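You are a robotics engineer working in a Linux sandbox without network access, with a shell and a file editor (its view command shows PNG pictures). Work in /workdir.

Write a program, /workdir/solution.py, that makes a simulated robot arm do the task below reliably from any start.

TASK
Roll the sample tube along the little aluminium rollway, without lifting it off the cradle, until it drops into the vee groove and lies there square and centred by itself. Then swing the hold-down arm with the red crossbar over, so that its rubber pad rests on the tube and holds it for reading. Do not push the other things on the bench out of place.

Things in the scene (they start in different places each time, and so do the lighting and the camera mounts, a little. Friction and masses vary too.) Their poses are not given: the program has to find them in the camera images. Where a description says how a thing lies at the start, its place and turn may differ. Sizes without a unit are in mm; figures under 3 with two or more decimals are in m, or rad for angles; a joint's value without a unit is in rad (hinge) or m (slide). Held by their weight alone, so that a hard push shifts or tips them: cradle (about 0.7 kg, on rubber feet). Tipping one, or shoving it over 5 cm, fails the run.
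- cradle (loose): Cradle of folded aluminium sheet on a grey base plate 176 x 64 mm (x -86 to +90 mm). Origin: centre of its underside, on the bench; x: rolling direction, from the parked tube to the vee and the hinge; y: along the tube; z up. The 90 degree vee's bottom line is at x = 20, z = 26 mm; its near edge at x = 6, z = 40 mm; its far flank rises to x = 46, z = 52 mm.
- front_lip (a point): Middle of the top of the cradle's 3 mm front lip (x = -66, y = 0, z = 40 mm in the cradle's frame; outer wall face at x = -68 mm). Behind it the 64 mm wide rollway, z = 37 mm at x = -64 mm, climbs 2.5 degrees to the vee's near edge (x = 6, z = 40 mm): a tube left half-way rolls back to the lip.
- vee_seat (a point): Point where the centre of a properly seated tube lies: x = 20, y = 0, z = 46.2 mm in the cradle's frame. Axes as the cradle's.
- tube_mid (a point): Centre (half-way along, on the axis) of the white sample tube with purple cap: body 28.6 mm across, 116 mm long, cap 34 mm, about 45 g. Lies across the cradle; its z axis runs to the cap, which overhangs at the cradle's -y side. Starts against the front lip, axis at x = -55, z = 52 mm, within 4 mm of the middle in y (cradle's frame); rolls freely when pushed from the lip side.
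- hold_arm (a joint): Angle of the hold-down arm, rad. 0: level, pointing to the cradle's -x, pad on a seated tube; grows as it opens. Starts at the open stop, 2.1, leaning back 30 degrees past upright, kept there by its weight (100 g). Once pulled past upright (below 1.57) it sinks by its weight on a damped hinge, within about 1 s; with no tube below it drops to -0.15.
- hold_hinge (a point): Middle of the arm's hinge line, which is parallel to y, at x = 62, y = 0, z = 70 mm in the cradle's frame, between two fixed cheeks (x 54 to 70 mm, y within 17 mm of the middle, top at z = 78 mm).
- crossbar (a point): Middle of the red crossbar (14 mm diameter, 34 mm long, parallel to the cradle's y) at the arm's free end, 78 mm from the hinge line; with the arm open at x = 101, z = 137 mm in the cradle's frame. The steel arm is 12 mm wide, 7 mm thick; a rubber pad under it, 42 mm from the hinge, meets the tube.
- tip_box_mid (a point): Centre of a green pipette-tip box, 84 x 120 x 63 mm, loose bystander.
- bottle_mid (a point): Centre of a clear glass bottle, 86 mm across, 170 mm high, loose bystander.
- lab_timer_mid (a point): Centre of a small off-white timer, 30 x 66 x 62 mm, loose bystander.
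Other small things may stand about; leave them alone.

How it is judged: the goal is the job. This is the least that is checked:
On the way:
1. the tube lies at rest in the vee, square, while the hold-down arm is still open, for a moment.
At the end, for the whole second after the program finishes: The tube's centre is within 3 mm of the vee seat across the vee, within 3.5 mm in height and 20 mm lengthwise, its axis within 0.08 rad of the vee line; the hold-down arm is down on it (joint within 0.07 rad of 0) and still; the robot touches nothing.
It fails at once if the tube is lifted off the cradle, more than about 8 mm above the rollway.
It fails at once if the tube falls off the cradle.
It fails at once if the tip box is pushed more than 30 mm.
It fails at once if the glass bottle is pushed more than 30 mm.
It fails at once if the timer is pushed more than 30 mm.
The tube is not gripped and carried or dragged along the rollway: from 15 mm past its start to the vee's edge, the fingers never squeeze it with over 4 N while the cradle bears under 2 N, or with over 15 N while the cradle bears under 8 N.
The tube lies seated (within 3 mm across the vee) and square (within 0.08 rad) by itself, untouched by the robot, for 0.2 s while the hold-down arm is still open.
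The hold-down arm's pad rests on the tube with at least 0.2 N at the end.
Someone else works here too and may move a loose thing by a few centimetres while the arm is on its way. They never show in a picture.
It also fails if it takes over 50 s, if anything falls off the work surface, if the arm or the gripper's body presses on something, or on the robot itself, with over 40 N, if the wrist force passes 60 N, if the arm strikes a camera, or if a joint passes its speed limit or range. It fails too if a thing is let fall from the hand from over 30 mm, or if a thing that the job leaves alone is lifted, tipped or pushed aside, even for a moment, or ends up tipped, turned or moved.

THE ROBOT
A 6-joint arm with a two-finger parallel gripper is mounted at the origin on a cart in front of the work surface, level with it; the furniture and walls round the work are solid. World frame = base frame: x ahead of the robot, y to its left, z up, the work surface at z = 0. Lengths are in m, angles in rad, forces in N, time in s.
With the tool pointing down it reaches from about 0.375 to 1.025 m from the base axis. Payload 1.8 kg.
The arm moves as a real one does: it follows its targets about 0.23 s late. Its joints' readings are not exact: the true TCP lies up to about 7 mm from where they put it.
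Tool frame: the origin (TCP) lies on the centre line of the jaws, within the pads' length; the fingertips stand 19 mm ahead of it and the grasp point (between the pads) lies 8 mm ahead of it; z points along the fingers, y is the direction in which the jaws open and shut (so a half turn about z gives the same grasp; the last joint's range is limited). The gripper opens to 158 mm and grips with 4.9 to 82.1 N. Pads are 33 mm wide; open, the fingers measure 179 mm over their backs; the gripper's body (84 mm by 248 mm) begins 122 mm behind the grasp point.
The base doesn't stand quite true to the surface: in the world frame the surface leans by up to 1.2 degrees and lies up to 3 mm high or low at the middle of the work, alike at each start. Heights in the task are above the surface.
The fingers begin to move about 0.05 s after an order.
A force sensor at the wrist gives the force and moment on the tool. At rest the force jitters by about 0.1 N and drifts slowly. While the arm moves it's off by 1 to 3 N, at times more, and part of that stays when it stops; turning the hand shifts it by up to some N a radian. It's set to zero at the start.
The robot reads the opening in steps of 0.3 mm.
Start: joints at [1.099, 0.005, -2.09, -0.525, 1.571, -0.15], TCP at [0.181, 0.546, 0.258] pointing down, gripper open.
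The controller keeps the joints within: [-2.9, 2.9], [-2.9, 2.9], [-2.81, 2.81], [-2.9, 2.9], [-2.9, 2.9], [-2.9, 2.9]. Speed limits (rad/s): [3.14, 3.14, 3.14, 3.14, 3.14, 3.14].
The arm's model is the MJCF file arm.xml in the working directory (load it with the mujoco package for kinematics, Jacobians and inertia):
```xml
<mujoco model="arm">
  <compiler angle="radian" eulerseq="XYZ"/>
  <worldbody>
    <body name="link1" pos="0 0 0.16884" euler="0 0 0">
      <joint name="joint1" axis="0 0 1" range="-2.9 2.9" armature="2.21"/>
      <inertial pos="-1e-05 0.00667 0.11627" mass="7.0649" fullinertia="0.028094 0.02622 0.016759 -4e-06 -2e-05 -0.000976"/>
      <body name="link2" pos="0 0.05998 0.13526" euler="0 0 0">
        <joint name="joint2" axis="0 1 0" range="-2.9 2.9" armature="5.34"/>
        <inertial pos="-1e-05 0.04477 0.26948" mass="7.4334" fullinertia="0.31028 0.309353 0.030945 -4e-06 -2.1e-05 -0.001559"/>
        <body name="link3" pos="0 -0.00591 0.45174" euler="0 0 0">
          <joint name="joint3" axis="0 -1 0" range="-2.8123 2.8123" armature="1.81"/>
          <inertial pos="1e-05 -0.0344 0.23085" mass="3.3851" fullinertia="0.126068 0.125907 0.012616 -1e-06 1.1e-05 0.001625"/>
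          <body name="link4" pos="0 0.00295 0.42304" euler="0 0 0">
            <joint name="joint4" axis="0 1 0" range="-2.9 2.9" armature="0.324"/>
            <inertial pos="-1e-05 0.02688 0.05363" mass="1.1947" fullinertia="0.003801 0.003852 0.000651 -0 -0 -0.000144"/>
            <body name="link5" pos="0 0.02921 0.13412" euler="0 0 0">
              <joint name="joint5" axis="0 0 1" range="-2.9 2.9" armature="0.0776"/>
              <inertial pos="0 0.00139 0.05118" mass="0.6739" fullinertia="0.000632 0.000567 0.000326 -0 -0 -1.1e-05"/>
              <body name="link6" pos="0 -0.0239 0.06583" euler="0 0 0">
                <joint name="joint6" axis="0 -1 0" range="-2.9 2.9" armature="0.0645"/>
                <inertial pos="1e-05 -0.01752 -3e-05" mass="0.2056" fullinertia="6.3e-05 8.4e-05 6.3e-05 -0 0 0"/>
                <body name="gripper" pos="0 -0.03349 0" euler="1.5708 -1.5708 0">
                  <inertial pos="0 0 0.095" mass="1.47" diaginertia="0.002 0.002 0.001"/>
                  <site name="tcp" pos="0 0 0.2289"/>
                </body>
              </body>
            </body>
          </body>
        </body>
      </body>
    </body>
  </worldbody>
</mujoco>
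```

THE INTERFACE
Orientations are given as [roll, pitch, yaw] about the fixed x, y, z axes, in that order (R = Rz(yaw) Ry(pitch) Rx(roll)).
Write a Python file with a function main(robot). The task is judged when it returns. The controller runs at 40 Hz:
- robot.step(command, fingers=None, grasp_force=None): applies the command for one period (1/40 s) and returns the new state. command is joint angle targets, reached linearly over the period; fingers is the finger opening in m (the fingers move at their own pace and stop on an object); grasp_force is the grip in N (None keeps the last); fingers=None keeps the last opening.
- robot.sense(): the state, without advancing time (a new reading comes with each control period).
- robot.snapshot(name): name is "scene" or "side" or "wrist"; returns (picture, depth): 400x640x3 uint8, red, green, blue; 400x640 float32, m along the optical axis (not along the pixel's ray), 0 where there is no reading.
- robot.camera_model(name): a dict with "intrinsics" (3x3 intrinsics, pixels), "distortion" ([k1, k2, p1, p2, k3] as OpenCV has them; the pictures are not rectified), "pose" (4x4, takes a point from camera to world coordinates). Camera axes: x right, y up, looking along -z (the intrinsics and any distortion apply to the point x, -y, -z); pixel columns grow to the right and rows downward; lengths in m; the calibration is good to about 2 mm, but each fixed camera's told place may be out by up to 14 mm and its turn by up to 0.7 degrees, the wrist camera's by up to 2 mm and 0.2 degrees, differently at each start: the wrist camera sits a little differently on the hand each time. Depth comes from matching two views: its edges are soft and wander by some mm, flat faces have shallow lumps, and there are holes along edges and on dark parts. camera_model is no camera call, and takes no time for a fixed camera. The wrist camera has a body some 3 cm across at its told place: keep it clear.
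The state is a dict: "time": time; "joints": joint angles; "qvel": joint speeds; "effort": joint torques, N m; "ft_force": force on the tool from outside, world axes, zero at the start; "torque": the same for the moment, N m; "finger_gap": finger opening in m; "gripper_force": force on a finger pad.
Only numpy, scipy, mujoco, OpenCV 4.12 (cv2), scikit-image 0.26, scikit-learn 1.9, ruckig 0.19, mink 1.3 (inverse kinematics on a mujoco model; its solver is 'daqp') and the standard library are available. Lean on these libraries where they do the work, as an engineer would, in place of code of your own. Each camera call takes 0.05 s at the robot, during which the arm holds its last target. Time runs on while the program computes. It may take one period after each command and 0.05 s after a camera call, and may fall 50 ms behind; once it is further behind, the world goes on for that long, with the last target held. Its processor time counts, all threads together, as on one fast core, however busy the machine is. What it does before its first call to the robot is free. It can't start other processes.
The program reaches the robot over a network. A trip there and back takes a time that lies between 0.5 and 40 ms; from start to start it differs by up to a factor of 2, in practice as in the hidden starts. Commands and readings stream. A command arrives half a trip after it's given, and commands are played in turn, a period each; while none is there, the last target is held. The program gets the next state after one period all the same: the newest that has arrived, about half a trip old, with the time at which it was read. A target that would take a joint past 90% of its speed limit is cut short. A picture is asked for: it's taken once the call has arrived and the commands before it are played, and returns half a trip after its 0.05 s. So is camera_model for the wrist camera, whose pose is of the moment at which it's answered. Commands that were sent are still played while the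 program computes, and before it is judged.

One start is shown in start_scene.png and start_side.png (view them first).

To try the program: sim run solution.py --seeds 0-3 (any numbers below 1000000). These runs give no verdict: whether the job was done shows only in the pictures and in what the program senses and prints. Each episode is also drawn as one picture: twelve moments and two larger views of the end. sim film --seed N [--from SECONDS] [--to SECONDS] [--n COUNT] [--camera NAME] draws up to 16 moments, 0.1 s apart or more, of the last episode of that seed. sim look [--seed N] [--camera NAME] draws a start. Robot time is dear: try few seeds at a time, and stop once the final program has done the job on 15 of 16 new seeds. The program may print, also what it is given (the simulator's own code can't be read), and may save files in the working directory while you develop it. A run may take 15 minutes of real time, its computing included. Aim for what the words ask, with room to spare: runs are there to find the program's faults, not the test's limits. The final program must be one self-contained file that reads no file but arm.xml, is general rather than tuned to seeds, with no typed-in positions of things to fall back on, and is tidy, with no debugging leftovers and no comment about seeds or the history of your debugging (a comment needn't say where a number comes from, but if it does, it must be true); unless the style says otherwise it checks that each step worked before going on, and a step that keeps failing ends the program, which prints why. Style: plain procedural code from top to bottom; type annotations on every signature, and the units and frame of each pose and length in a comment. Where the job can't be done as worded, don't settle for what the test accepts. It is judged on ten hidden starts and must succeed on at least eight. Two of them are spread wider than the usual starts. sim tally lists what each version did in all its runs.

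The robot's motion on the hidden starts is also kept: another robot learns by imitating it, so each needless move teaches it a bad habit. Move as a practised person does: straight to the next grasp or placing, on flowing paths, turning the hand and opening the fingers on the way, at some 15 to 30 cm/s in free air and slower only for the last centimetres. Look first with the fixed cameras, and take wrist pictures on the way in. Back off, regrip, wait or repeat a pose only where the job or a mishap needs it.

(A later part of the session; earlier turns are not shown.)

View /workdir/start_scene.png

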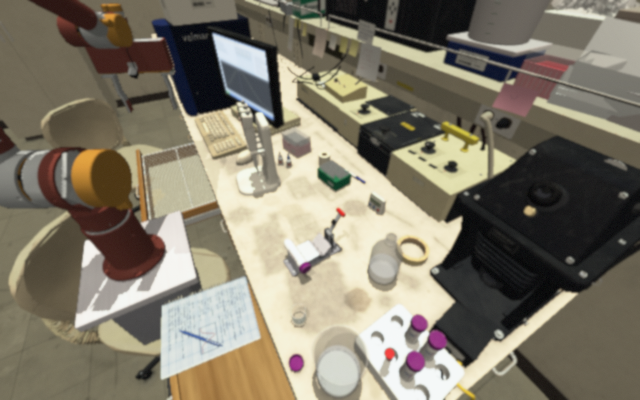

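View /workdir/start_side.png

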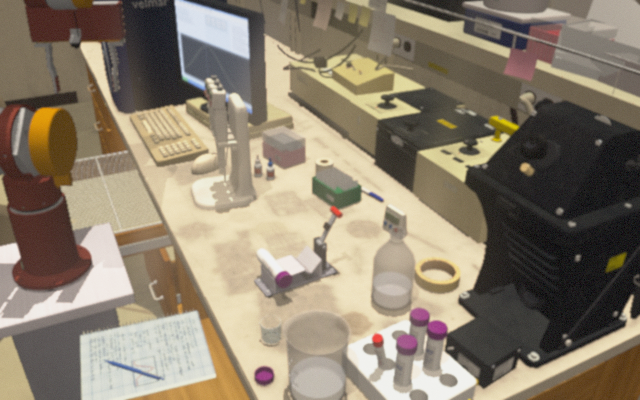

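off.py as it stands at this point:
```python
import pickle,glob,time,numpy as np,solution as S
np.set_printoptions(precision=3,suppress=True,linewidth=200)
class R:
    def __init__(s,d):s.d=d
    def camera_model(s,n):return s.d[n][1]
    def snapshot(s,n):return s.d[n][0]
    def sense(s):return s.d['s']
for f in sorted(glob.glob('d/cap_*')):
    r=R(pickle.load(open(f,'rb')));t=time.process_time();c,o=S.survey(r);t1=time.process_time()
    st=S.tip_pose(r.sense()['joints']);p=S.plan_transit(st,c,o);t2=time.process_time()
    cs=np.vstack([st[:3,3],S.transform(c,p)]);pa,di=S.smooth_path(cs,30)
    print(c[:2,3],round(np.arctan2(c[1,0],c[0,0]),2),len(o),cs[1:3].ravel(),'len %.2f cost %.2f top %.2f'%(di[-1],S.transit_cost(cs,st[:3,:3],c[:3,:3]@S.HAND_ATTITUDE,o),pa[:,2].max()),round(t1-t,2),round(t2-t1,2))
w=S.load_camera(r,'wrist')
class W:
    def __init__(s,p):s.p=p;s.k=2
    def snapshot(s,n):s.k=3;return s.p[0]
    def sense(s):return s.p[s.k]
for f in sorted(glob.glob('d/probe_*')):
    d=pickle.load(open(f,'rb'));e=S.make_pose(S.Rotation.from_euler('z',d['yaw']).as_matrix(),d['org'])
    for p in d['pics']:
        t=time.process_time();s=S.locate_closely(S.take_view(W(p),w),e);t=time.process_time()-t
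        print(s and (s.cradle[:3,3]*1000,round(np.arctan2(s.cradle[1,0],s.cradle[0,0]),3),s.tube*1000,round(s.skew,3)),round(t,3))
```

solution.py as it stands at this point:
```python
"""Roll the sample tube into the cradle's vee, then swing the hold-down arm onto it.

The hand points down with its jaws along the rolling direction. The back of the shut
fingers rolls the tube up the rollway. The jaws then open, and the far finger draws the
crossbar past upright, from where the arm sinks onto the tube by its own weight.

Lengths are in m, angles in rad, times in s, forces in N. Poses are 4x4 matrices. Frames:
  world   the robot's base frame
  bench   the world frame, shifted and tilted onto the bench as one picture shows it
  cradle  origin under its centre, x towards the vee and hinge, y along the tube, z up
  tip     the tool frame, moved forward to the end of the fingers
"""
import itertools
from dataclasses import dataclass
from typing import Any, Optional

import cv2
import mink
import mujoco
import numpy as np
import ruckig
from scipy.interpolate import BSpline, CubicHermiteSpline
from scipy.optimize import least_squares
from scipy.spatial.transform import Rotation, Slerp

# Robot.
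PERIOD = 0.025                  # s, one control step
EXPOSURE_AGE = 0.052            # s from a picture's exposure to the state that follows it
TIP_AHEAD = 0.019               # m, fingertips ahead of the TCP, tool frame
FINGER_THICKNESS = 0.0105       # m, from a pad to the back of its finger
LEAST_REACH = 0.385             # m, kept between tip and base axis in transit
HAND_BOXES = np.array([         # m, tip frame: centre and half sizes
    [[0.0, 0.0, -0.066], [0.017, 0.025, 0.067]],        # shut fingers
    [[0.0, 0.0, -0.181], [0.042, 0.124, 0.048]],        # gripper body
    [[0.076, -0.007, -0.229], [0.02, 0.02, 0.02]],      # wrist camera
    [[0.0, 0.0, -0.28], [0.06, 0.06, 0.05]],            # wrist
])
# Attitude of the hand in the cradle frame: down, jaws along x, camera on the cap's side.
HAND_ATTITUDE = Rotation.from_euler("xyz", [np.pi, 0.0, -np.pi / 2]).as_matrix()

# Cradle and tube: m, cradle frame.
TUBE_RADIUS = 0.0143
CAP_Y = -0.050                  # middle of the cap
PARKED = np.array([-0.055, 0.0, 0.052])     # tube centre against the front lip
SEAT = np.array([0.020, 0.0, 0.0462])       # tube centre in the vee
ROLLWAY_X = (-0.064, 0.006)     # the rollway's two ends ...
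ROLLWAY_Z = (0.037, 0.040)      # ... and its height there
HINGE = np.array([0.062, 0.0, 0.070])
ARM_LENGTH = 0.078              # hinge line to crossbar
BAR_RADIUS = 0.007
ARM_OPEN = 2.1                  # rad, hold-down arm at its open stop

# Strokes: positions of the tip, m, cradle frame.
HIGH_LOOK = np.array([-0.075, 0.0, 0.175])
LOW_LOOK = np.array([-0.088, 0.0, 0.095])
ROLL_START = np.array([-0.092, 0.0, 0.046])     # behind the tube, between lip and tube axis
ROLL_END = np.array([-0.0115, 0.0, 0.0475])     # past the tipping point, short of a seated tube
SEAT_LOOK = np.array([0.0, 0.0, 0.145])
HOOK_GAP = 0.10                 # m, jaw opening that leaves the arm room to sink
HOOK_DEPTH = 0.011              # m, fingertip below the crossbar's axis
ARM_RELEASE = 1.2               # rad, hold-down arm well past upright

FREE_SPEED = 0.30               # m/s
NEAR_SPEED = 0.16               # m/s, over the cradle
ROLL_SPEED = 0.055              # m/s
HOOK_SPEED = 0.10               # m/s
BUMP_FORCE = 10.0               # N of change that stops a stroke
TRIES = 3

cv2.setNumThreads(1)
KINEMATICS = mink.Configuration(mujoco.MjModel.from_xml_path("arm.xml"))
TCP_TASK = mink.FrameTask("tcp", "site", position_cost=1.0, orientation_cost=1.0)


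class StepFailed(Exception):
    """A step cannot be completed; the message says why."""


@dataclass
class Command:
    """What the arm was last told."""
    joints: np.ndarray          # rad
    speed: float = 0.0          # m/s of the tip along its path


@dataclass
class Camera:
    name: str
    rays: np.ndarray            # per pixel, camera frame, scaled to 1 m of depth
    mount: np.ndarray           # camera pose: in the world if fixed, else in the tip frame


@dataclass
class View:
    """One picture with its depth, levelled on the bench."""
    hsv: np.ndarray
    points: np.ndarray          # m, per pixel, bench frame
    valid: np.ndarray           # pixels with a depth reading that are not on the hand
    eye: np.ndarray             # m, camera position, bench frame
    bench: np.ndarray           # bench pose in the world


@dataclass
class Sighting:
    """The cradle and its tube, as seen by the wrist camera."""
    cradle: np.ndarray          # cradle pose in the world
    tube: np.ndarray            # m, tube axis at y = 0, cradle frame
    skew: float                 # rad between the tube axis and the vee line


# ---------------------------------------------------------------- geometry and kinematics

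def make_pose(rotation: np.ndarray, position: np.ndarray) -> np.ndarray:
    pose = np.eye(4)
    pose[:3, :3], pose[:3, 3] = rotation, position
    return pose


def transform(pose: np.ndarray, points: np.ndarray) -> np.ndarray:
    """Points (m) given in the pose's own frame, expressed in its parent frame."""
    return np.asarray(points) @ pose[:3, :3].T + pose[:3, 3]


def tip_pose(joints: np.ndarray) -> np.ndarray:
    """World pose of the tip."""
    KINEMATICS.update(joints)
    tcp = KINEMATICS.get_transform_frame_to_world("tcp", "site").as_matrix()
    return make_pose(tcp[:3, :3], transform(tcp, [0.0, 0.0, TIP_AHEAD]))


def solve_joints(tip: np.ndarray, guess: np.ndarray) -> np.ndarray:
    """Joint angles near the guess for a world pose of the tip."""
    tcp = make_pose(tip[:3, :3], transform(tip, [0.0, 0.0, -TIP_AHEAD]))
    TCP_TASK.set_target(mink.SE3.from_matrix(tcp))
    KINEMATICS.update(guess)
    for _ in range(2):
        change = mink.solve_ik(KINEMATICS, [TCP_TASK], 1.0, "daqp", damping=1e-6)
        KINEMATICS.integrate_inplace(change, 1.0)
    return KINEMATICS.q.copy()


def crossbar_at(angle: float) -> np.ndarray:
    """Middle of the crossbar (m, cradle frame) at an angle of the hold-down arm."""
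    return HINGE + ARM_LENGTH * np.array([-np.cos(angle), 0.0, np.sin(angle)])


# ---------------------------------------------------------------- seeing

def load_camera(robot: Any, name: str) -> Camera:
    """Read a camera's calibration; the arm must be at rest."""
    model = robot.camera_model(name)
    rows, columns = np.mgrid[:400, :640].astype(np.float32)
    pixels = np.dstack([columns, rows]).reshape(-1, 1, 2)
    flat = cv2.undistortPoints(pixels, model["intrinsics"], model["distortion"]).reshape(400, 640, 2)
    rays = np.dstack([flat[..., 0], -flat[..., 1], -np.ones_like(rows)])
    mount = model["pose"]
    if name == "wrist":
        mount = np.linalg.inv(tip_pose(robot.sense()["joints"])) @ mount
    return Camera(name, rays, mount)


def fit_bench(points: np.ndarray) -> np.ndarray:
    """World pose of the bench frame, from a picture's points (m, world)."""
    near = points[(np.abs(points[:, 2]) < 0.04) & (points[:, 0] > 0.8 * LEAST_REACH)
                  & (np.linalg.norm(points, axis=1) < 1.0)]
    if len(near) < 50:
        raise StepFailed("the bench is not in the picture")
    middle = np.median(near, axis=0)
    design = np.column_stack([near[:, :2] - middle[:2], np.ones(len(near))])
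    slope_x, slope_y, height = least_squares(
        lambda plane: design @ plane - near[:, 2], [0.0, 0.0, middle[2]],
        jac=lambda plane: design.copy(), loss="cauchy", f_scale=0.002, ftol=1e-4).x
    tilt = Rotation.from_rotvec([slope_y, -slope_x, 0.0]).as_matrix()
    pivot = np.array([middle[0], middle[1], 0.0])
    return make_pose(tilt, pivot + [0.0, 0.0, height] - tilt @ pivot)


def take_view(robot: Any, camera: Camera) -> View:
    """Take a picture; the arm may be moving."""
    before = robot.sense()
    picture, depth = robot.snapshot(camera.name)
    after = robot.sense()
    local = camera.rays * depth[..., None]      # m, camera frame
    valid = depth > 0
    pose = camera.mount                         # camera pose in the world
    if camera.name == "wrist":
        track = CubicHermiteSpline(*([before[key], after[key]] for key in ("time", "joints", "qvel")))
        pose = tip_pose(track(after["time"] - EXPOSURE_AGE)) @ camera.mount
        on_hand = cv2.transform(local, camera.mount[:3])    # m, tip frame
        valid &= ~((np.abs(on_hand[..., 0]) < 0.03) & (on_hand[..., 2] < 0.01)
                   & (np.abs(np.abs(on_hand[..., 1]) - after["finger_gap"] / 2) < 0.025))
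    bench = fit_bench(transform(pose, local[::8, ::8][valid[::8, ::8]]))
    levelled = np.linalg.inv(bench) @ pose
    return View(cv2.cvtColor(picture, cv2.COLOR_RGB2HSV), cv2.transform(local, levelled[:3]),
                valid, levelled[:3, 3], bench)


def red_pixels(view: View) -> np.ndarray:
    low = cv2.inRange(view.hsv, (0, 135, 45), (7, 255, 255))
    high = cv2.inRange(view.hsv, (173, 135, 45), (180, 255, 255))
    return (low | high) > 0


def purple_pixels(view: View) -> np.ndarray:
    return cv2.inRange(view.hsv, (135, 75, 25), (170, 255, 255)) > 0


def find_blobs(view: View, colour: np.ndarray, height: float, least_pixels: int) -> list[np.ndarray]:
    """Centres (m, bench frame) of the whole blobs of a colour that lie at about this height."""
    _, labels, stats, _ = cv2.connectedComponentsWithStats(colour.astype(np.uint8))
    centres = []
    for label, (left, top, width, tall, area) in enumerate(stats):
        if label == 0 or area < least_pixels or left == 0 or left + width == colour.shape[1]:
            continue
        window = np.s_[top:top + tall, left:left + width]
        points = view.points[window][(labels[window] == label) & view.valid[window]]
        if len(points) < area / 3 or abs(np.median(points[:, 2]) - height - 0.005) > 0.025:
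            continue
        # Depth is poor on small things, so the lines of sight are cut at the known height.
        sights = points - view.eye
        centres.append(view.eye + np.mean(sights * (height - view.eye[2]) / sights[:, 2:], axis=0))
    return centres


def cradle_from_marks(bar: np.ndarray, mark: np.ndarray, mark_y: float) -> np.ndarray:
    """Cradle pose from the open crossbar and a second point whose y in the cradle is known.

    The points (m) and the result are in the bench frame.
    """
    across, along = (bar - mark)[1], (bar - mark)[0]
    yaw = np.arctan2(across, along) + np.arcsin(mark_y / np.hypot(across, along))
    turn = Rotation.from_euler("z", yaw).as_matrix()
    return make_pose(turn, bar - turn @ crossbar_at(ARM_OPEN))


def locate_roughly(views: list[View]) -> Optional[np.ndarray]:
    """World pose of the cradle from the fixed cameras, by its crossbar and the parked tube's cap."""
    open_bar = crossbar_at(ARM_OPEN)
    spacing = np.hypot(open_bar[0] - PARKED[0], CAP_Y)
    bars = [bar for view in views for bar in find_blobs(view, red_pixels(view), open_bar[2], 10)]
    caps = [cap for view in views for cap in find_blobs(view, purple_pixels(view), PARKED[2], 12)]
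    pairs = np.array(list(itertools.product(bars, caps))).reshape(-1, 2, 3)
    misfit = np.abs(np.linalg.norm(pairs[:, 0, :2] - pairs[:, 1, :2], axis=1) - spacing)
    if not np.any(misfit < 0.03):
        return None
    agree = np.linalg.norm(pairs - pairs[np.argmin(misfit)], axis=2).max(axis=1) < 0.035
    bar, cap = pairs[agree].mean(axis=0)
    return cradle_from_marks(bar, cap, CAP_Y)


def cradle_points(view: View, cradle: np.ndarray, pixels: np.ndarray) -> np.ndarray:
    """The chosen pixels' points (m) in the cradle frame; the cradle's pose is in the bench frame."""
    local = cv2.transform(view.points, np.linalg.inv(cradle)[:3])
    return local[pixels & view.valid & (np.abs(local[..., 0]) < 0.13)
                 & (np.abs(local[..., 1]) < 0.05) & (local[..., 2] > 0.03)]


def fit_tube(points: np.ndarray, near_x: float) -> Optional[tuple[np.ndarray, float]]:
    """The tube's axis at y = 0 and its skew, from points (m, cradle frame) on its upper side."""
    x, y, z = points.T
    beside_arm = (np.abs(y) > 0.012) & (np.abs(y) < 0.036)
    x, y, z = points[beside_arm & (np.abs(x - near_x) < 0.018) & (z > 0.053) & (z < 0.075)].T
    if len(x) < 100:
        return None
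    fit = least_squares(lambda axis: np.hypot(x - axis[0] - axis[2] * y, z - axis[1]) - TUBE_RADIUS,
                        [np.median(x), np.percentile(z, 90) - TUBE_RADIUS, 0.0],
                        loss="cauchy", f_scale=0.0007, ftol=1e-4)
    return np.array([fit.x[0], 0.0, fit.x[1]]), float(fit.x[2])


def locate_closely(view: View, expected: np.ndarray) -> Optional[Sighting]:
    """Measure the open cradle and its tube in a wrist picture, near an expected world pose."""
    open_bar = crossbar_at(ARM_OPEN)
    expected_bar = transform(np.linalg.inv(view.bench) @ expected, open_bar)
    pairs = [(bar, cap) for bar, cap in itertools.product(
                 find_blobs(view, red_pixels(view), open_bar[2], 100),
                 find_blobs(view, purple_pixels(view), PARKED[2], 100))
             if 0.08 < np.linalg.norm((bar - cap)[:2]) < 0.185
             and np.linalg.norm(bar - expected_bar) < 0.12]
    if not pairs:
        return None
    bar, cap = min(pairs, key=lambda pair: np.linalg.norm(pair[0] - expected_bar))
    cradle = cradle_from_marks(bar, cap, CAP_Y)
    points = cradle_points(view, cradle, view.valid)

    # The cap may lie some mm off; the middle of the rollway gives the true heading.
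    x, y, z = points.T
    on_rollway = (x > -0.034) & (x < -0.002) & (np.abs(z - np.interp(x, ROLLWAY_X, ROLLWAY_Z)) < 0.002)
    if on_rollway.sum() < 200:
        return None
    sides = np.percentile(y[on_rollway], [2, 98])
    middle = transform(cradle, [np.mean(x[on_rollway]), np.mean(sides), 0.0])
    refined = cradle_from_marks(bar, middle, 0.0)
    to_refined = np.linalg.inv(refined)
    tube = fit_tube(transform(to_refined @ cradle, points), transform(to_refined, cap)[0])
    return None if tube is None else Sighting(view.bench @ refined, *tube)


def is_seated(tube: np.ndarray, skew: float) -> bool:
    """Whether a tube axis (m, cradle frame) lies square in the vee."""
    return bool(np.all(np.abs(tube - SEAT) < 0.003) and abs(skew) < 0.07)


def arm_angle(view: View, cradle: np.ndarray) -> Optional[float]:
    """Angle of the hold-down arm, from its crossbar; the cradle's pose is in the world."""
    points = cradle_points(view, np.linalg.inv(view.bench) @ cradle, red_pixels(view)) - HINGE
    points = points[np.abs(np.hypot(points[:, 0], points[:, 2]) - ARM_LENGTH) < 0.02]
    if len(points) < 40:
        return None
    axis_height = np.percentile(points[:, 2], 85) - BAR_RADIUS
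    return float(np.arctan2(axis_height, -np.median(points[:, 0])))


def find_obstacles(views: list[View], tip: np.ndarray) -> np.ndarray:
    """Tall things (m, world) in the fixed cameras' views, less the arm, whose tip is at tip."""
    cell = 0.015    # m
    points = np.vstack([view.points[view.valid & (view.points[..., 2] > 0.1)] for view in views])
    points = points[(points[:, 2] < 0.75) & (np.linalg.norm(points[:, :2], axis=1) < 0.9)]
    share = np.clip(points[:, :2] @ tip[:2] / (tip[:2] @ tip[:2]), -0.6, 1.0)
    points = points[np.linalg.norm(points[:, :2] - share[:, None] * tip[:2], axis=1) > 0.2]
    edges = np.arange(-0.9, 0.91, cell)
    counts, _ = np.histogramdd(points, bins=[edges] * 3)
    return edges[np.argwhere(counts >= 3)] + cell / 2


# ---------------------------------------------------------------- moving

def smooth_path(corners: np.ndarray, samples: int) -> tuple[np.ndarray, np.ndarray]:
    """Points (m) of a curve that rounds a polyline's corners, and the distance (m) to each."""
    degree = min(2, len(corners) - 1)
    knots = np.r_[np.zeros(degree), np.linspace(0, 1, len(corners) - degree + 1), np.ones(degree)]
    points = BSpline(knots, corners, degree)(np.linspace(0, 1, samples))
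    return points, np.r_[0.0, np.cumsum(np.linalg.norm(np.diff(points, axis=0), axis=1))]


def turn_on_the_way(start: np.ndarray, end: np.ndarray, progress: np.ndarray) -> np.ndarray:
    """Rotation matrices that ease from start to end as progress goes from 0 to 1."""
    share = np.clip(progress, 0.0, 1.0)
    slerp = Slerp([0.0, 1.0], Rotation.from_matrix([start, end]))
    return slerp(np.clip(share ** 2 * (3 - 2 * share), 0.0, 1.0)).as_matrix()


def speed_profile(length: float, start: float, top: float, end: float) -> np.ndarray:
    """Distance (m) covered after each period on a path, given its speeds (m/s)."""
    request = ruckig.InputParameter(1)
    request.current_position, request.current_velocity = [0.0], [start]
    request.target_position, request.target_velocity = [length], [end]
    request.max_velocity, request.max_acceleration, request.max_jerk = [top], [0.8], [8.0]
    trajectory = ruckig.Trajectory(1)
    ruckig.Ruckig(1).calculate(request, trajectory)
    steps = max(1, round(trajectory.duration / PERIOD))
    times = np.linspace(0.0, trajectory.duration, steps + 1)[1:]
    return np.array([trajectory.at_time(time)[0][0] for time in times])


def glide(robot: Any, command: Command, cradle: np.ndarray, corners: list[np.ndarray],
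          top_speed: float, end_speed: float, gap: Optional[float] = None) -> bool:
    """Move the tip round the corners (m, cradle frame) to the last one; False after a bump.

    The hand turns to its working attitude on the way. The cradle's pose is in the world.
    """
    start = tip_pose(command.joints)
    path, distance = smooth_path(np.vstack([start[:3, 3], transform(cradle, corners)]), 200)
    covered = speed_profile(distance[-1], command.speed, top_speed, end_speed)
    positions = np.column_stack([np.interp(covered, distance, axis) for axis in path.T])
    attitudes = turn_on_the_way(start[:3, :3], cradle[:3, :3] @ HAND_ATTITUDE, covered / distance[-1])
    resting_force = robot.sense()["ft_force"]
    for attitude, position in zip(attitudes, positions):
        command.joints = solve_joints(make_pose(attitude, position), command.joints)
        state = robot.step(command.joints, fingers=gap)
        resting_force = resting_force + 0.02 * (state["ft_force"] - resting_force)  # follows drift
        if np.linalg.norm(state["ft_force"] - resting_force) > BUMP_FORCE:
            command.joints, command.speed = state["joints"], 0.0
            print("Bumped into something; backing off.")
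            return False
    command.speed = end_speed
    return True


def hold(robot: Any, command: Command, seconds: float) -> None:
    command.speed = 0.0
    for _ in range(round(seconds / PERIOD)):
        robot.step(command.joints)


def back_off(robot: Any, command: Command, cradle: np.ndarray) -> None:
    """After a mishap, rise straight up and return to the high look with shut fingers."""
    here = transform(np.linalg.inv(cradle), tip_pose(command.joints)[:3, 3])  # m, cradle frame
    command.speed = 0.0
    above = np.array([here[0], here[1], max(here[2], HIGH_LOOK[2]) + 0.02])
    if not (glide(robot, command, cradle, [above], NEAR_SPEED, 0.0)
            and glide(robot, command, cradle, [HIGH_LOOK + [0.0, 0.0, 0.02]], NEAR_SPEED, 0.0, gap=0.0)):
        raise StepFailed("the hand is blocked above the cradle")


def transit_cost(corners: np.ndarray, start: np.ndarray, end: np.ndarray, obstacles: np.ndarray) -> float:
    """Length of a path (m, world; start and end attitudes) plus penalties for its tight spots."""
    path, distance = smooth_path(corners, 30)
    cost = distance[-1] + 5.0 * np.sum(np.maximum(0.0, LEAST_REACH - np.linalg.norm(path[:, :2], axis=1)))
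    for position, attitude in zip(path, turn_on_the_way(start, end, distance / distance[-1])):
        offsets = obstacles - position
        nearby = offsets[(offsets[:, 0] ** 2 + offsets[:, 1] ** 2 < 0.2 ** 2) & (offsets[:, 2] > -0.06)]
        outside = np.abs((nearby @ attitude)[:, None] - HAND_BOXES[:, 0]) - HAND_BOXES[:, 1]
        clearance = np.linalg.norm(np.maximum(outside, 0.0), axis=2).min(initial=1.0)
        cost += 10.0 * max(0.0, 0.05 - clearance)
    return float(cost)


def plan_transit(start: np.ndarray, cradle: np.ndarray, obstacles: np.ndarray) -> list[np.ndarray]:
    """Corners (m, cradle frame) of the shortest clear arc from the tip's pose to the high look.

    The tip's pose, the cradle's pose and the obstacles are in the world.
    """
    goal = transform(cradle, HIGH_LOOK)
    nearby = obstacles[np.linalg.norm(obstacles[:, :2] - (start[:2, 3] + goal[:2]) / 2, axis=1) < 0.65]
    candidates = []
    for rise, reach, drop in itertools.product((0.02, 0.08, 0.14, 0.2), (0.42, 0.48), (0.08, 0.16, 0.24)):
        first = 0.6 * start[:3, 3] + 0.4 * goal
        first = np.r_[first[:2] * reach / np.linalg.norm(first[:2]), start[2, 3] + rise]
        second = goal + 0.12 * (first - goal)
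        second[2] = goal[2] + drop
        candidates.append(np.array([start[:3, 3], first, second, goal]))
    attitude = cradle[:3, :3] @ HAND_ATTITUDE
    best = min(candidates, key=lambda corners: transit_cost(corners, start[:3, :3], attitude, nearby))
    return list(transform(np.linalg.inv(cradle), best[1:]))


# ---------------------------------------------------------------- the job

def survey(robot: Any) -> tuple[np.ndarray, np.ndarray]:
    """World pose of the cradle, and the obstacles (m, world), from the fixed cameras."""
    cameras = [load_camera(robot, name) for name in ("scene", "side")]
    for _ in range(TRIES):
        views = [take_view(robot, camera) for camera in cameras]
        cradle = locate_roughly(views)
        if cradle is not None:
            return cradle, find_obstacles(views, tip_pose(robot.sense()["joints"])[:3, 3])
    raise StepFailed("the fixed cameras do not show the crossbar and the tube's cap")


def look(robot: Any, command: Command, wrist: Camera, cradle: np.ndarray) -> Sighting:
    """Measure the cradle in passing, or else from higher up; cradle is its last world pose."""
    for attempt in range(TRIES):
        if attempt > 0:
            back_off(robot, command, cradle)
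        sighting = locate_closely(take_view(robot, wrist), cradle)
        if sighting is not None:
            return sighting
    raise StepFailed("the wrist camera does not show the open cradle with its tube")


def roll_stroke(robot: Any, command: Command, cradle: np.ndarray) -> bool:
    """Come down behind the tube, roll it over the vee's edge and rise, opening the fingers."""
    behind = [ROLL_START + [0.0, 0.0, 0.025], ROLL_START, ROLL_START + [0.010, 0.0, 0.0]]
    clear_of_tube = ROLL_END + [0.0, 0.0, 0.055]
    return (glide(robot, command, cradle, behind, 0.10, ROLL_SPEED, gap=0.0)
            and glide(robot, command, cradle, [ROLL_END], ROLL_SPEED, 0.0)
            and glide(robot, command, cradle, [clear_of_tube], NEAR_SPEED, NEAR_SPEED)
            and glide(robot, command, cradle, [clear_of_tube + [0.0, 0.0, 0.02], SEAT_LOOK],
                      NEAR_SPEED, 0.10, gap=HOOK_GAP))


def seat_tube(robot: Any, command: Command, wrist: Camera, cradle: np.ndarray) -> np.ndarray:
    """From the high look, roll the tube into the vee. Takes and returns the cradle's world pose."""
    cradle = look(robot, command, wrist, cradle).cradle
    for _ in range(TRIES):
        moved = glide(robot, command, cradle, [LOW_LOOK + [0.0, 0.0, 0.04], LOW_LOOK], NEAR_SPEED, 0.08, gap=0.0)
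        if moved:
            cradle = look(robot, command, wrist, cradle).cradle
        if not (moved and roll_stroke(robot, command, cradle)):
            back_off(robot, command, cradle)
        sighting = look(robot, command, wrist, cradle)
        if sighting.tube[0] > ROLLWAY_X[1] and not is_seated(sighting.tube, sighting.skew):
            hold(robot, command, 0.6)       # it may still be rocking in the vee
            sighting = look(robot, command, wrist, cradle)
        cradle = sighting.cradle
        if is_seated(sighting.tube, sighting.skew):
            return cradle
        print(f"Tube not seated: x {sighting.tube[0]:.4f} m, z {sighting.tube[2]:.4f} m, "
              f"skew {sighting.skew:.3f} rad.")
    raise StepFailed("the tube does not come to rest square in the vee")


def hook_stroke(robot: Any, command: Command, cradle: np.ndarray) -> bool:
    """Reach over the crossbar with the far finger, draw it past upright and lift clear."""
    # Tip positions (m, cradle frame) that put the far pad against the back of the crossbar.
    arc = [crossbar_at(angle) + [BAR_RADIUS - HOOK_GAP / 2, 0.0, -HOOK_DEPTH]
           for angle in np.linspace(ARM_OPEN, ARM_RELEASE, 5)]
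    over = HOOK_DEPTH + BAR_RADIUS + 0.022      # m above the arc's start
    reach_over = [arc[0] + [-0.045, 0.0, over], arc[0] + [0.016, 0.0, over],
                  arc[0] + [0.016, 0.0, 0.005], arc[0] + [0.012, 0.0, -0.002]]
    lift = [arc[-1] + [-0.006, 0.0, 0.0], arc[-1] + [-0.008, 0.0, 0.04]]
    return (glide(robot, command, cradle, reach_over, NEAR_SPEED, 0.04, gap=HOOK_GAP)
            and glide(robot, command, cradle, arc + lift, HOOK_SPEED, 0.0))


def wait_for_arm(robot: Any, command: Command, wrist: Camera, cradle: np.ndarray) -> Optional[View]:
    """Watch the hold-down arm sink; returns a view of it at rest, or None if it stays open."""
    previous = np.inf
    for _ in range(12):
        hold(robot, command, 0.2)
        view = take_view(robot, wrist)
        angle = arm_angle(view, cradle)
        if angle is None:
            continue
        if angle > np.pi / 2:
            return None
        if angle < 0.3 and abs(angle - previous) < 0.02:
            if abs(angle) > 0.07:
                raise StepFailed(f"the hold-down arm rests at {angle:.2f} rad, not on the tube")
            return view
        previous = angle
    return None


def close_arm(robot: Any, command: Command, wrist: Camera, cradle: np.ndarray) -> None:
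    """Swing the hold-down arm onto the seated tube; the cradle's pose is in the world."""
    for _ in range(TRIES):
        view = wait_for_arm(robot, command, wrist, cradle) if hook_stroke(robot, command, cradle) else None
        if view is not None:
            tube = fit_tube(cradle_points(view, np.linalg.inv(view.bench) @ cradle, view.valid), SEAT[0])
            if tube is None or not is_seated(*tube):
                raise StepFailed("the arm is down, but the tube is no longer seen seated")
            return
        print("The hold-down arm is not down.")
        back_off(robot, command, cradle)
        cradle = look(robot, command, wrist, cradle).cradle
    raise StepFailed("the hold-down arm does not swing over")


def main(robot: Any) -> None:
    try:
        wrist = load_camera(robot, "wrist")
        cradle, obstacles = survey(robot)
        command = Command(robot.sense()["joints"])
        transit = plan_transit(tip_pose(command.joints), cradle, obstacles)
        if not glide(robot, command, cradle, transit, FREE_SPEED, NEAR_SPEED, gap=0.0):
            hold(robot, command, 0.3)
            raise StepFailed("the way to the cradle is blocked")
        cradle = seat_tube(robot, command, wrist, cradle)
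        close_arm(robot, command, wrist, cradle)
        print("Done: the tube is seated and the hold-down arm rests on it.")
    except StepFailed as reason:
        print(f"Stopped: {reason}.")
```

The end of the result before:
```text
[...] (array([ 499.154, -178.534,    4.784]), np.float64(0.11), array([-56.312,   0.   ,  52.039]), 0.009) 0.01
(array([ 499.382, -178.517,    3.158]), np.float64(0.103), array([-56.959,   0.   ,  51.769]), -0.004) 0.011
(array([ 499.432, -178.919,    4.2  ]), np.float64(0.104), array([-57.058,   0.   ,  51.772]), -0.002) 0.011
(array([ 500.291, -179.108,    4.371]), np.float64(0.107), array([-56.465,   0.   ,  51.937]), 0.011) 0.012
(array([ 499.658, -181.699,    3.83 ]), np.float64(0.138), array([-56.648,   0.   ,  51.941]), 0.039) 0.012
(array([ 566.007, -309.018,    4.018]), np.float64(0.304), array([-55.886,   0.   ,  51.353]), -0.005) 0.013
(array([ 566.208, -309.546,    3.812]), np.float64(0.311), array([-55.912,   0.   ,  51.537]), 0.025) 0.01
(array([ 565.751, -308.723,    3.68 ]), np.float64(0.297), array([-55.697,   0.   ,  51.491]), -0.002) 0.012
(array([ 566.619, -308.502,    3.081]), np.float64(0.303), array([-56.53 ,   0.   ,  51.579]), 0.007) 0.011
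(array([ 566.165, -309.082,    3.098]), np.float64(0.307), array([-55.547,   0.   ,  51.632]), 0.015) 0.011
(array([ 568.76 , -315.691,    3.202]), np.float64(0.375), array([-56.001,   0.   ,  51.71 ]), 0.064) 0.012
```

```bash
cd /workdir; python - <<'E'
s=open('solution.py').read()
a=s.index("    # The cap may lie some mm off");b=s.index("    to_refined =")
s=s[:a]+'''    # The cap may lie some mm off; the middle of the rollway gives the true heading.
    middle = rollway_middle(points)
    if middle is None:
        return None
    refined = cradle_from_marks(bar, transform(cradle, middle), 0.0)
'''+s[b:]
s=s.replace('''def locate_closely(''','''def rollway_middle(points: np.ndarray) -> Optional[np.ndarray]:
    """A point on the rollway's centre line, from strips seen at full width (m, cradle frame)."""
    x, y, z = points.T
    on_rollway = np.abs(z - np.interp(x, ROLLWAY_X, ROLLWAY_Z)) < 0.002
    middles = []
    for strip_x in np.arange(-0.058, 0.0, 0.005):
        across = y[on_rollway & (np.abs(x - strip_x) < 0.0025)]
        if len(across) > 60:
            sides = np.percentile(across, [2, 98])
            if sides[1] - sides[0] > 0.85 * ROLLWAY_WIDTH:
                middles.append([strip_x, sides.mean(), 0.0])
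    return np.median(middles, axis=0) if len(middles) >= 2 else None


def locate_closely(''')
s=s.replace("HINGE = np","ROLLWAY_WIDTH = 0.064\nHINGE = np")
s=s.replace("ROLL_END + [0.0, 0.0, 0.055]","ROLL_END + [0.0, 0.0, 0.04]")
open('solution.py','w').write(s)
E
OMP_NUM_THREADS=1 python off.py | tail -12
cat > tail.py <<'E'

import pickle as _p, time as _t
_main=main;_lc=locate_closely;_aa=arm_angle;_lr=locate_roughly;_G={}
np.set_printoptions(precision=1,suppress=True,linewidth=200)
def locate_roughly(v):
    c=_lr(v)
    if c is not None:print('rough',c[:3,3]*1000,'%.3f'%np.arctan2(c[1,0],c[0,0]))
    return c
def locate_closely(v,e):
    s=_lc(v,e);t=_G['r'].sense()['time']
    if s is None:print('%.2f none'%t)
    else:
        _G['sights'].append((t,s.cradle))
        print('%.2f'%t,s.cradle[:3,3]*1000,'%.3f'%np.arctan2(s.cradle[1,0],s.cradle[0,0]),'tube',s.tube*1000,'%.3f'%s.skew,'tip',transform(np.linalg.inv(s.cradle),tip_pose(_G['r'].sense()['joints'])[:3,3])*1000)
    return s
def arm_angle(v,c):
    a=_aa(v,c);f=fit_tube(cradle_points(v,np.linalg.inv(v.bench)@c,v.valid),SEAT[0]);print('%.2f arm'%_G['r'].sense()['time'],a and round(a,3),f and (f[0]*1000,round(f[1],3)));return a
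class _R:
    def __init__(s,r):s.r=r;s.log=[];s.pics=[]
    def sense(s):return s.r.sense()
    def camera_model(s,n):return s.r.camera_model(n)
    def snapshot(s,n):
        p=s.r.snapshot(n);s.pics.append((n,p,s.r.sense()));return p
    def step(s,q,**k):
        st=s.r.step(q,**k);s.log.append((q,st));return st
def main(robot):
    r=_G['r']=_R(robot);_G['sights']=[]
    try:_main(r)
    finally:
        n=_t.time_ns()%10**12;print('log',n);_p.dump(dict(log=r.log,pics=r.pics,sights=_G['sights']),open(f'/workdir/d/run_{n}.pkl','wb'))
E
cat solution.py tail.py > dev.py; sim run dev.py --seeds 0-1
```

```text
(array([ 499.414, -179.008,    4.613]), np.float64(0.104), array([-56.346,   0.   ,  52.038]), 0.01) 0.014
(array([ 499.137, -178.386,    4.784]), np.float64(0.108), array([-56.304,   0.   ,  52.039]), 0.008) 0.011
(array([ 499.392, -178.611,    3.158]), np.float64(0.104), array([-56.964,   0.   ,  51.77 ]), -0.004) 0.012
(array([ 499.44 , -178.995,    4.2  ]), np.float64(0.105), array([-57.067,   0.   ,  51.777]), -0.001) 0.012
(array([ 500.261, -178.82 ,    4.371]), np.float64(0.104), array([-56.479,   0.   ,  51.921]), 0.007) 0.013
(array([ 499.287, -178.702,    3.833]), np.float64(0.108), array([-56.588,   0.   ,  51.979]), 0.006) 0.012
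(array([ 566.01 , -309.029,    4.018]), np.float64(0.304), array([-55.881,   0.   ,  51.351]), -0.005) 0.013
(array([ 566.111, -309.243,    3.811]), np.float64(0.308), array([-55.899,   0.   ,  51.547]), 0.022) 0.011
(array([ 565.781, -308.822,    3.68 ]), np.float64(0.298), array([-55.692,   0.   ,  51.486]), -0.001) 0.011
(array([ 566.567, -308.335,    3.081]), np.float64(0.302), array([-56.542,   0.   ,  51.579]), 0.006) 0.013
(array([ 566.09 , -308.845,    3.098]), np.float64(0.304), array([-55.547,   0.   ,  51.641]), 0.013) 0.013
None 0.009
seed 0: ran (11.49 s, 0.12 s of it while the program computed)
  peaks (forces smoothed over 0.04 s; joint_speed as a share of its limit): {'wrist_N': 2.12, 'joint_speed': 0.26}
  printed:
    rough [ 491.5 -171.7   -0. ] 0.082
    3.58 [ 499.2 -178.     5.3] 0.097 tube [-56.5   0.   51.8] 0.003 tip [-81.2  24.  205.2]
    4.18 [ 498.8 -179.1    3.4] 0.106 tube [-56.5   0.   51.7] 0.000 tip [-85.8   0.5 119.6]
    7.07 [ 499.4 -179.3    4.7] 0.109 tube [19.7  0.  46.6] 0.011 tip [ -5.9   0.9 121.4]
    9.62 arm 0.377 (array([19.4,  0. , 45.8]), 0.002)
    9.90 arm -0.005 (array([19.3,  0. , 45.8]), 0.0)
    10.18 arm -0.006 (array([19.2,  0. , 45.9]), -0.007)
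    Done: the tube is seated and the hold-down arm rests on it.
    log 197374145003
seed 1: ran (11.35 s, 0.1 s of it while the program computed)
  peaks (forces smoothed over 0.04 s; joint_speed as a share of its limit): {'wrist_N': 2.23, 'joint_speed': 0.26}
  printed:
    rough [ 489.7 -155.2   -0. ] 0.371
    3.52 [ 487.1 -153.9    6.4] 0.367 tube [-56.2   0.   51.8] -0.000 tip [-68.5  12.9 204.1]
    4.12 [ 486.9 -154.5    5.5] 0.366 tube [-55.9   0.   51.5] 0.007 tip [-85.4  -2.  118.3]
    6.96 [ 487.5 -154.4    4.5] 0.365 tube [20.   0.  46.3] -0.000 tip [ -6.2   0.9 122.5]
    9.50 arm 0.432 (array([20.1,  0. , 47.1]), 0.003)
    9.78 arm 0.006 (array([20.1,  0. , 47. ]), 0.009)
    10.04 arm 0.006 (array([19.9,  0. , 46.9]), 0.008)
    Done: the tube is seated and the hold-down arm rests on it.
    log 197534499317
seed 0 drawn, picture: /workdir/pics/film_12_0.png
seed 1 drawn, picture: /workdir/pics/film_12_1.png
2 run
```

View /workdir/pics/film_12_0.png

```bash
cd /workdir; cat > tr.py <<'E'
import sys,pickle,numpy as np,solution as S
np.set_printoptions(precision=1,suppress=True,linewidth=200)
d=pickle.load(open(f'd/run_{sys.argv[1]}.pkl','rb'));C=np.linalg.inv(d['sights'][1][1]);pp=None
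for i,(q,s) in enumerate(d['log']):
    p=S.transform(C,S.tip_pose(s['joints'])[:3,3])*1000
    if i%(3 if s['time']>3 else 10)==0 and pp is not None:print('%.2f'%s['time'],p,'v %.0f'%(np.linalg.norm(p-pp[0])/max(1e-3,s['time']-pp[1])),'gap %.0f'%(s['finger_gap']*1000),C[:3,:3]@s['ft_force'],round(s['gripper_force'],1))
    pp=p,s['time']
E
python tr.py 197374145003; sim film --seed 0 --from 4.6 --to 6.6 --n 12 --camera wrist
```

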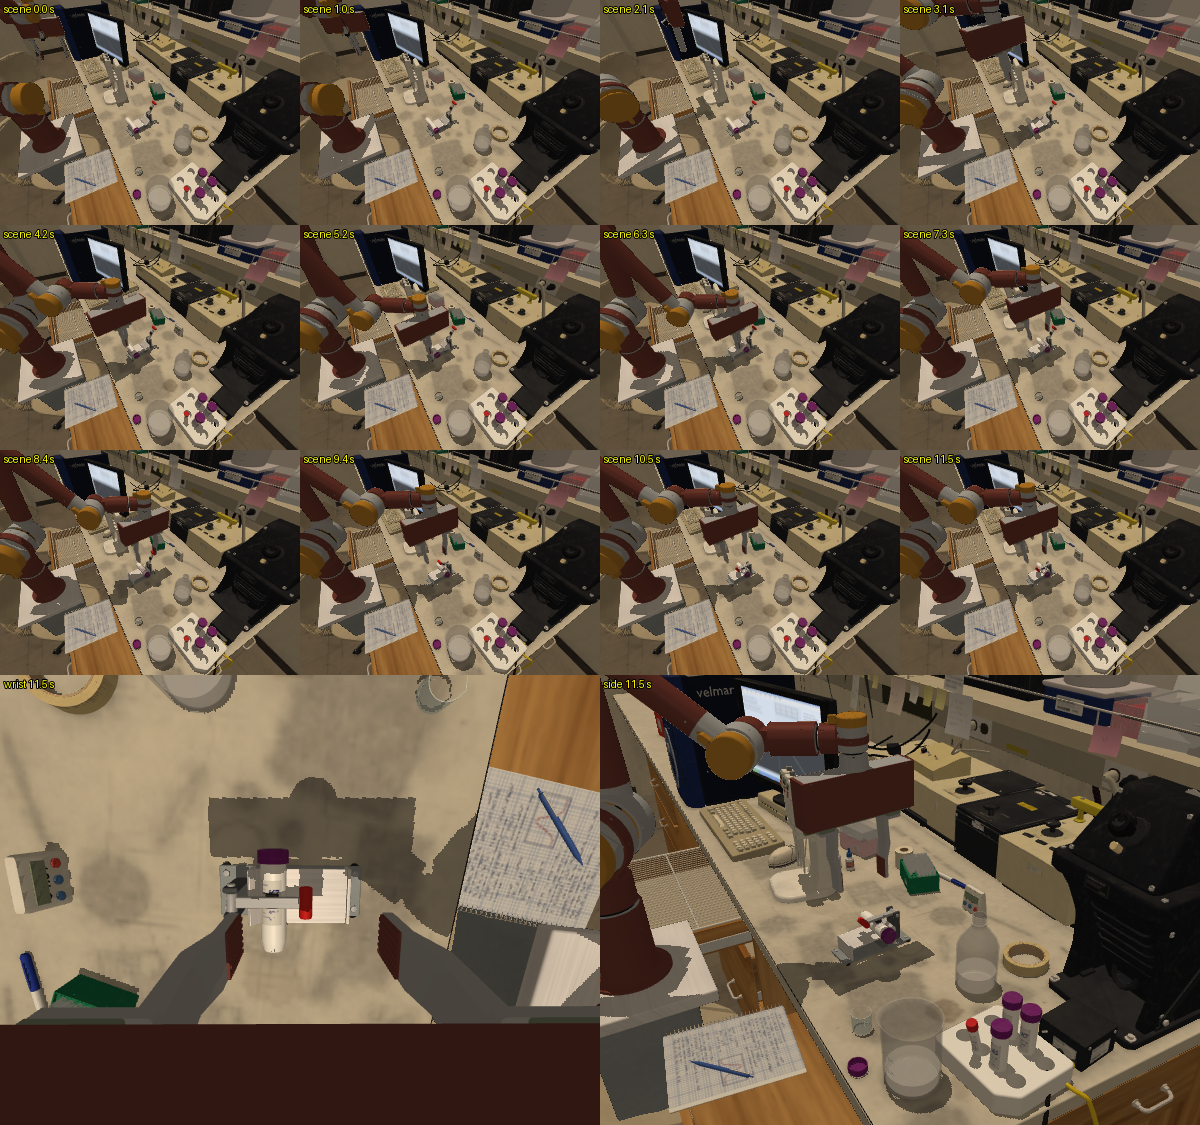

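```text
0.57 [-239.7  752.6  231.2] v 2 gap 111 [-0.4  0.5 -0.7] 0.0
0.82 [-226.3  734.2  245. ] v 191 gap 36 [-1.6  0.8  0.1] 0.0
1.07 [-197.1  683.9  272. ] v 287 gap 0 [0.3 1.9 0.4] 0.0
1.32 [-166.   622.8  300. ] v 299 gap 0 [-0.6  0.3 -0.6] 0.0
1.57 [-138.4  557.3  323.7] v 300 gap 0 [ 0.7  0.1 -0.2] 0.0
1.82 [-115.5  488.2  341.9] v 300 gap 0 [ 1.9 -0.9  0.4] 0.0
2.08 [-98.4 416.2 353.2] v 300 gap 0 [ 2.3 -2.3 -0.3] 0.0
2.33 [-88.2 342.2 356.5] v 299 gap 0 [ 2.7 -1.3  1.2] 0.0
2.58 [-85.6 268.  350.5] v 297 gap 0 [ 0.8 -4.2  1.1] 0.0
2.83 [-84.8 195.8 336.5] v 295 gap 0 [ 1.  -3.2  1.3] 0.0
3.02 [-83.4 140.4 314.9] v 297 gap 0 [-0.  -7.   3.2] 0.0
3.10 [-82.7 120.7 304.3] v 299 gap 0 [ 1.9 -3.6  1.3] 0.0
3.17 [-82.1 101.9 292.2] v 299 gap 0 [-0.3 -5.8 -0.9] 0.0
3.25 [-81.6  84.1 278.5] v 299 gap 0 [ 0.3 -6.1  1.1] 0.0
3.33 [-81.   67.5 263.4] v 299 gap 0 [ 1.5 -7.7 -0.1] 0.0
3.40 [-80.5  52.4 246.8] v 298 gap 0 [-1.  -6.8  1.3] 0.0
3.48 [-80.3  39.2 229.3] v 287 gap 0 [ 0.  -5.7 -1. ] 0.0
3.62 [-80.9  20.7 197.3] v 211 gap 0 [-0.8 -6.6 -2.7] 0.0
3.70 [-81.8  15.8 186.2] v 133 gap 0 [-0.9 -6.1 -1. ] 0.0
3.77 [-81.   11.3 178.8] v 119 gap 0 [ 0.1 -6.1  1.3] 0.0
3.85 [-81.4   7.8 169.6] v 140 gap 0 [ 0.7 -5.8  0.8] 0.0
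3.92 [-82.8   5.5 158.6] v 154 gap 0 [-0.9 -5.1 -0.5] 0.0
4.00 [-83.8   3.5 147.2] v 154 gap 0 [-1.4 -4.6 -0.2] 0.0
4.08 [-84.6   1.7 135.7] v 157 gap 0 [ 0.2 -6.3  1. ] 0.0
4.23 [-86.3   0.4 113.4] v 118 gap 0 [-0.4 -6.3 -0.5] 0.0
4.31 [-86.9   0.2 107. ] v 68 gap 0 [-0.6 -5.1 -1.3] 0.0
4.38 [-85.9  -0.8 102.9] v 61 gap 0 [-0.8 -4.8  0.7] 0.0
4.46 [-86.5  -1.3  97.1] v 88 gap 0 [ 0.3 -5.  -0.4] 0.0
4.53 [-87.4  -1.4  90.3] v 91 gap 0 [ 0.1 -4.4 -0.7] 0.0
4.61 [-88.1  -2.   83.5] v 93 gap 0 [-0.  -5.1  0.3] 0.0
4.68 [-88.7  -2.4  76.4] v 97 gap 0 [-1.1 -6.9  0.8] 0.0
4.76 [-89.   -2.7  69.1] v 98 gap 0 [-1.  -6.   0.3] 0.0
4.83 [-88.6  -2.9  61.8] v 95 gap 0 [-0.4 -5.1 -0.8] 0.0
4.91 [-87.8  -3.9  55.8] v 74 gap 0 [ 0.6 -6.5 -0.1] 0.0
4.98 [-87.1  -2.4  50.7] v 77 gap 0 [ 0.  -5.2 -0.3] 0.0
5.06 [-84.3  -1.2  47.7] v 57 gap 0 [-1.1 -5.6 -1.5] 0.0
5.13 [-79.   -1.7  47.4] v 71 gap 0 [-1.7 -5.8 -0.9] 0.1
5.21 [-74.1  -1.6  47.2] v 64 gap 0 [-0.3 -6.3 -0.7] 0.0
5.28 [-69.3  -1.4  47.3] v 66 gap 0 [-0.1 -5.9 -0.6] 0.0
5.36 [-64.2  -1.6  47.7] v 67 gap 0 [-0.6 -5.2  0.3] 0.0
5.43 [-59.4  -1.7  48.1] v 60 gap 0 [-0.4 -5.4  0. ] 0.0
5.51 [-55.7  -1.1  47.6] v 45 gap 0 [-1.  -5.9  0.5] 0.1
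5.58 [-52.1  -0.5  47.1] v 51 gap 0 [-1.  -5.2  0.4] 0.1
5.66 [-48.2  -0.3  47.1] v 53 gap 0 [-0.1 -5.1  0.3] 0.1
5.73 [-44.2  -0.2  47. ] v 53 gap 0 [ 0.1 -5.8  1.2] 0.1
5.81 [-40.2  -0.1  47. ] v 53 gap 0 [-0.1 -5.3  0.3] 0.1
5.88 [-36.2  -0.1  47. ] v 54 gap 0 [-0.5 -6.   0.9] 0.1
5.96 [-32.2  -0.1  47. ] v 54 gap 0 [-0.1 -5.1  0.2] 0.1
6.03 [-28.1  -0.   47.1] v 54 gap 0 [-0.4 -5.3  0.3] 0.1
6.11 [-24.1  -0.   47.1] v 54 gap 0 [-0.4 -5.2  0.4] 0.1
6.18 [-19.9   0.1  47.2] v 55 gap 0 [-0.7 -5.4  0.8] 0.1
6.26 [-16.3   0.   47.4] v 44 gap 0 [-0.8 -5.7  0.2] 0.0
6.33 [-14.    0.   47.4] v 24 gap 0 [-0.4 -5.6  0.3] 0.0
6.41 [-13.    0.3  47.5] v 8 gap 0 [-0.3 -5.2 -0.1] 0.0
6.48 [-13.2   1.   47.4] v 20 gap 0 [ 0.  -5.5 -0.9] 0.0
6.56 [-14.8   2.   50. ] v 66 gap 0 [-2.6 -6.3 -2.3] 0.0
6.63 [-13.6   1.5  58.5] v 133 gap 0 [-0.6 -5.2 -0.6] 0.0
6.71 [-12.7   0.8  68.9] v 140 gap 7 [ 0.9 -5.6  0.7] 0.0
6.78 [-12.3   0.9  79.7] v 146 gap 26 [-1.  -5.7 -0.6] 0.0
6.86 [-11.4   0.8  91. ] v 154 gap 47 [-0.1 -5.9  1. ] 0.0
6.93 [ -9.7   0.7 102.6] v 157 gap 70 [-0.6 -5.1  0.9] 0.0
7.09 [ -4.6   0.5 126.2] v 150 gap 98 [-0.8 -4.8  1.1] 0.0
7.17 [ -2.1   0.2 134.6] v 100 gap 100 [ 0.4 -4.4  2.7] 0.0
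7.24 [ -1.3   0.6 139.5] v 57 gap 100 [-0.6 -5.  -0.9] 0.0
7.32 [  1.4   1.2 144.5] v 93 gap 100 [-0.9 -4.7 -0.7] 0.0
7.39 [  8.1   0.6 151.5] v 146 gap 100 [-1.5 -4.8  1.8] 0.0
7.47 [ 17.1  -0.4 159.5] v 172 gap 100 [-2.4 -4.5  0. ] 0.0
7.54 [ 28.8  -1.1 166.5] v 169 gap 100 [ 0.6 -4.3  1.2] 0.0
7.62 [ 39.2  -1.3 168.8] v 143 gap 100 [-0.9 -5.5  0. ] 0.0
7.69 [ 50.4  -1.  168.9] v 151 gap 100 [-1.1 -4.5  1.1] 0.0
7.77 [ 60.2  -0.7 165.8] v 129 gap 100 [ 0.4 -5.1  1.9] 0.0
7.84 [ 65.9   0.2 157.6] v 138 gap 100 [ 1.2 -4.9  0.6] 0.0
7.92 [ 69.    0.5 148.2] v 127 gap 100 [-0.8 -3.   0.1] 0.0
7.99 [ 72.6  -1.  141.6] v 88 gap 100 [-0.5 -6.1 -0.4] 0.0
8.07 [ 73.   -1.5 136. ] v 82 gap 100 [ 0.2 -5.1  0. ] 0.0
8.14 [ 70.2   0.5 130.9] v 76 gap 100 [-0.8 -5.7 -1. ] 0.0
8.22 [ 67.3   2.4 128.5] v 56 gap 100 [ 0.4 -4.5  0.8] 0.0
8.29 [ 60.8   3.4 126.4] v 106 gap 100 [ 0.2 -5.3 -2.1] 0.0
8.37 [ 55.6   3.1 128.8] v 84 gap 100 [ 0.3 -5.9 -0.5] 0.2
8.44 [ 49.6   2.  132.2] v 94 gap 100 [-0.4 -5.1 -0.1] 0.3
8.52 [ 43.    0.8 135.2] v 98 gap 100 [-0.3 -4.  -0. ] 0.2
8.59 [ 36.1  -0.1 137.4] v 99 gap 100 [ 0.4 -5.  -0.2] 0.3
8.67 [ 28.7  -0.8 138.7] v 103 gap 100 [ 0.4 -6.2 -0.2] 0.2
8.74 [ 20.6  -1.  138.6] v 110 gap 100 [ 1.1 -5.7  1.2] 0.2
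8.82 [ 12.1  -0.6 137.3] v 118 gap 100 [ 0.1 -5.1 -0.7] 0.2
8.89 [  3.2   0.3 135. ] v 125 gap 100 [-0.5 -6.4  0.2] 0.1
8.97 [ -5.1   0.9 133.1] v 105 gap 100 [-1.6 -6.6 -0.2] 0.1
9.04 [ -9.7   0.5 135.4] v 68 gap 100 [-1.9 -5.1 -1.3] 0.0
9.12 [-10.3  -1.4 142.4] v 102 gap 100 [-0.6 -6.5  1. ] 0.0
9.19 [-13.4  -0.6 147.5] v 81 gap 100 [-0.1 -6.7  0.5] 0.0
9.27 [-17.4   1.6 151.2] v 76 gap 100 [-0.4 -4.8 -1.7] 0.0
9.34 [-17.3   0.9 158.8] v 117 gap 100 [ 0.  -5.  -0.2] 0.0
9.42 [-16.   -0.4 166.3] v 86 gap 100 [-0.1 -5.6  1.8] 0.0
9.49 [-16.1  -0.5 169.9] v 33 gap 100 [-0.7 -5.4  0.8] 0.0
9.64 [-17.2   0.  171.5] v 10 gap 100 [ 0.1 -5.8  0. ] 0.0
9.72 [-17.2  -0.1 171.9] v 6 gap 100 [-0.6 -5.5 -0.2] 0.0
9.79 [-17.2  -0.1 172.2] v 3 gap 100 [-0.4 -5.2 -0.1] 0.0
9.95 [-17.1  -0.2 172.6] v 2 gap 100 [-0.3 -5.3  0.1] 0.0
10.03 [-17.   -0.3 172.7] v 2 gap 100 [-0.4 -5.2 -0.5] 0.0
10.10 [-17.   -0.3 172.8] v 1 gap 100 [-0.4 -5.5  0. ] 0.0
picture: /workdir/pics/part_0_0.png
```

View /workdir/pics/part_0_0.png

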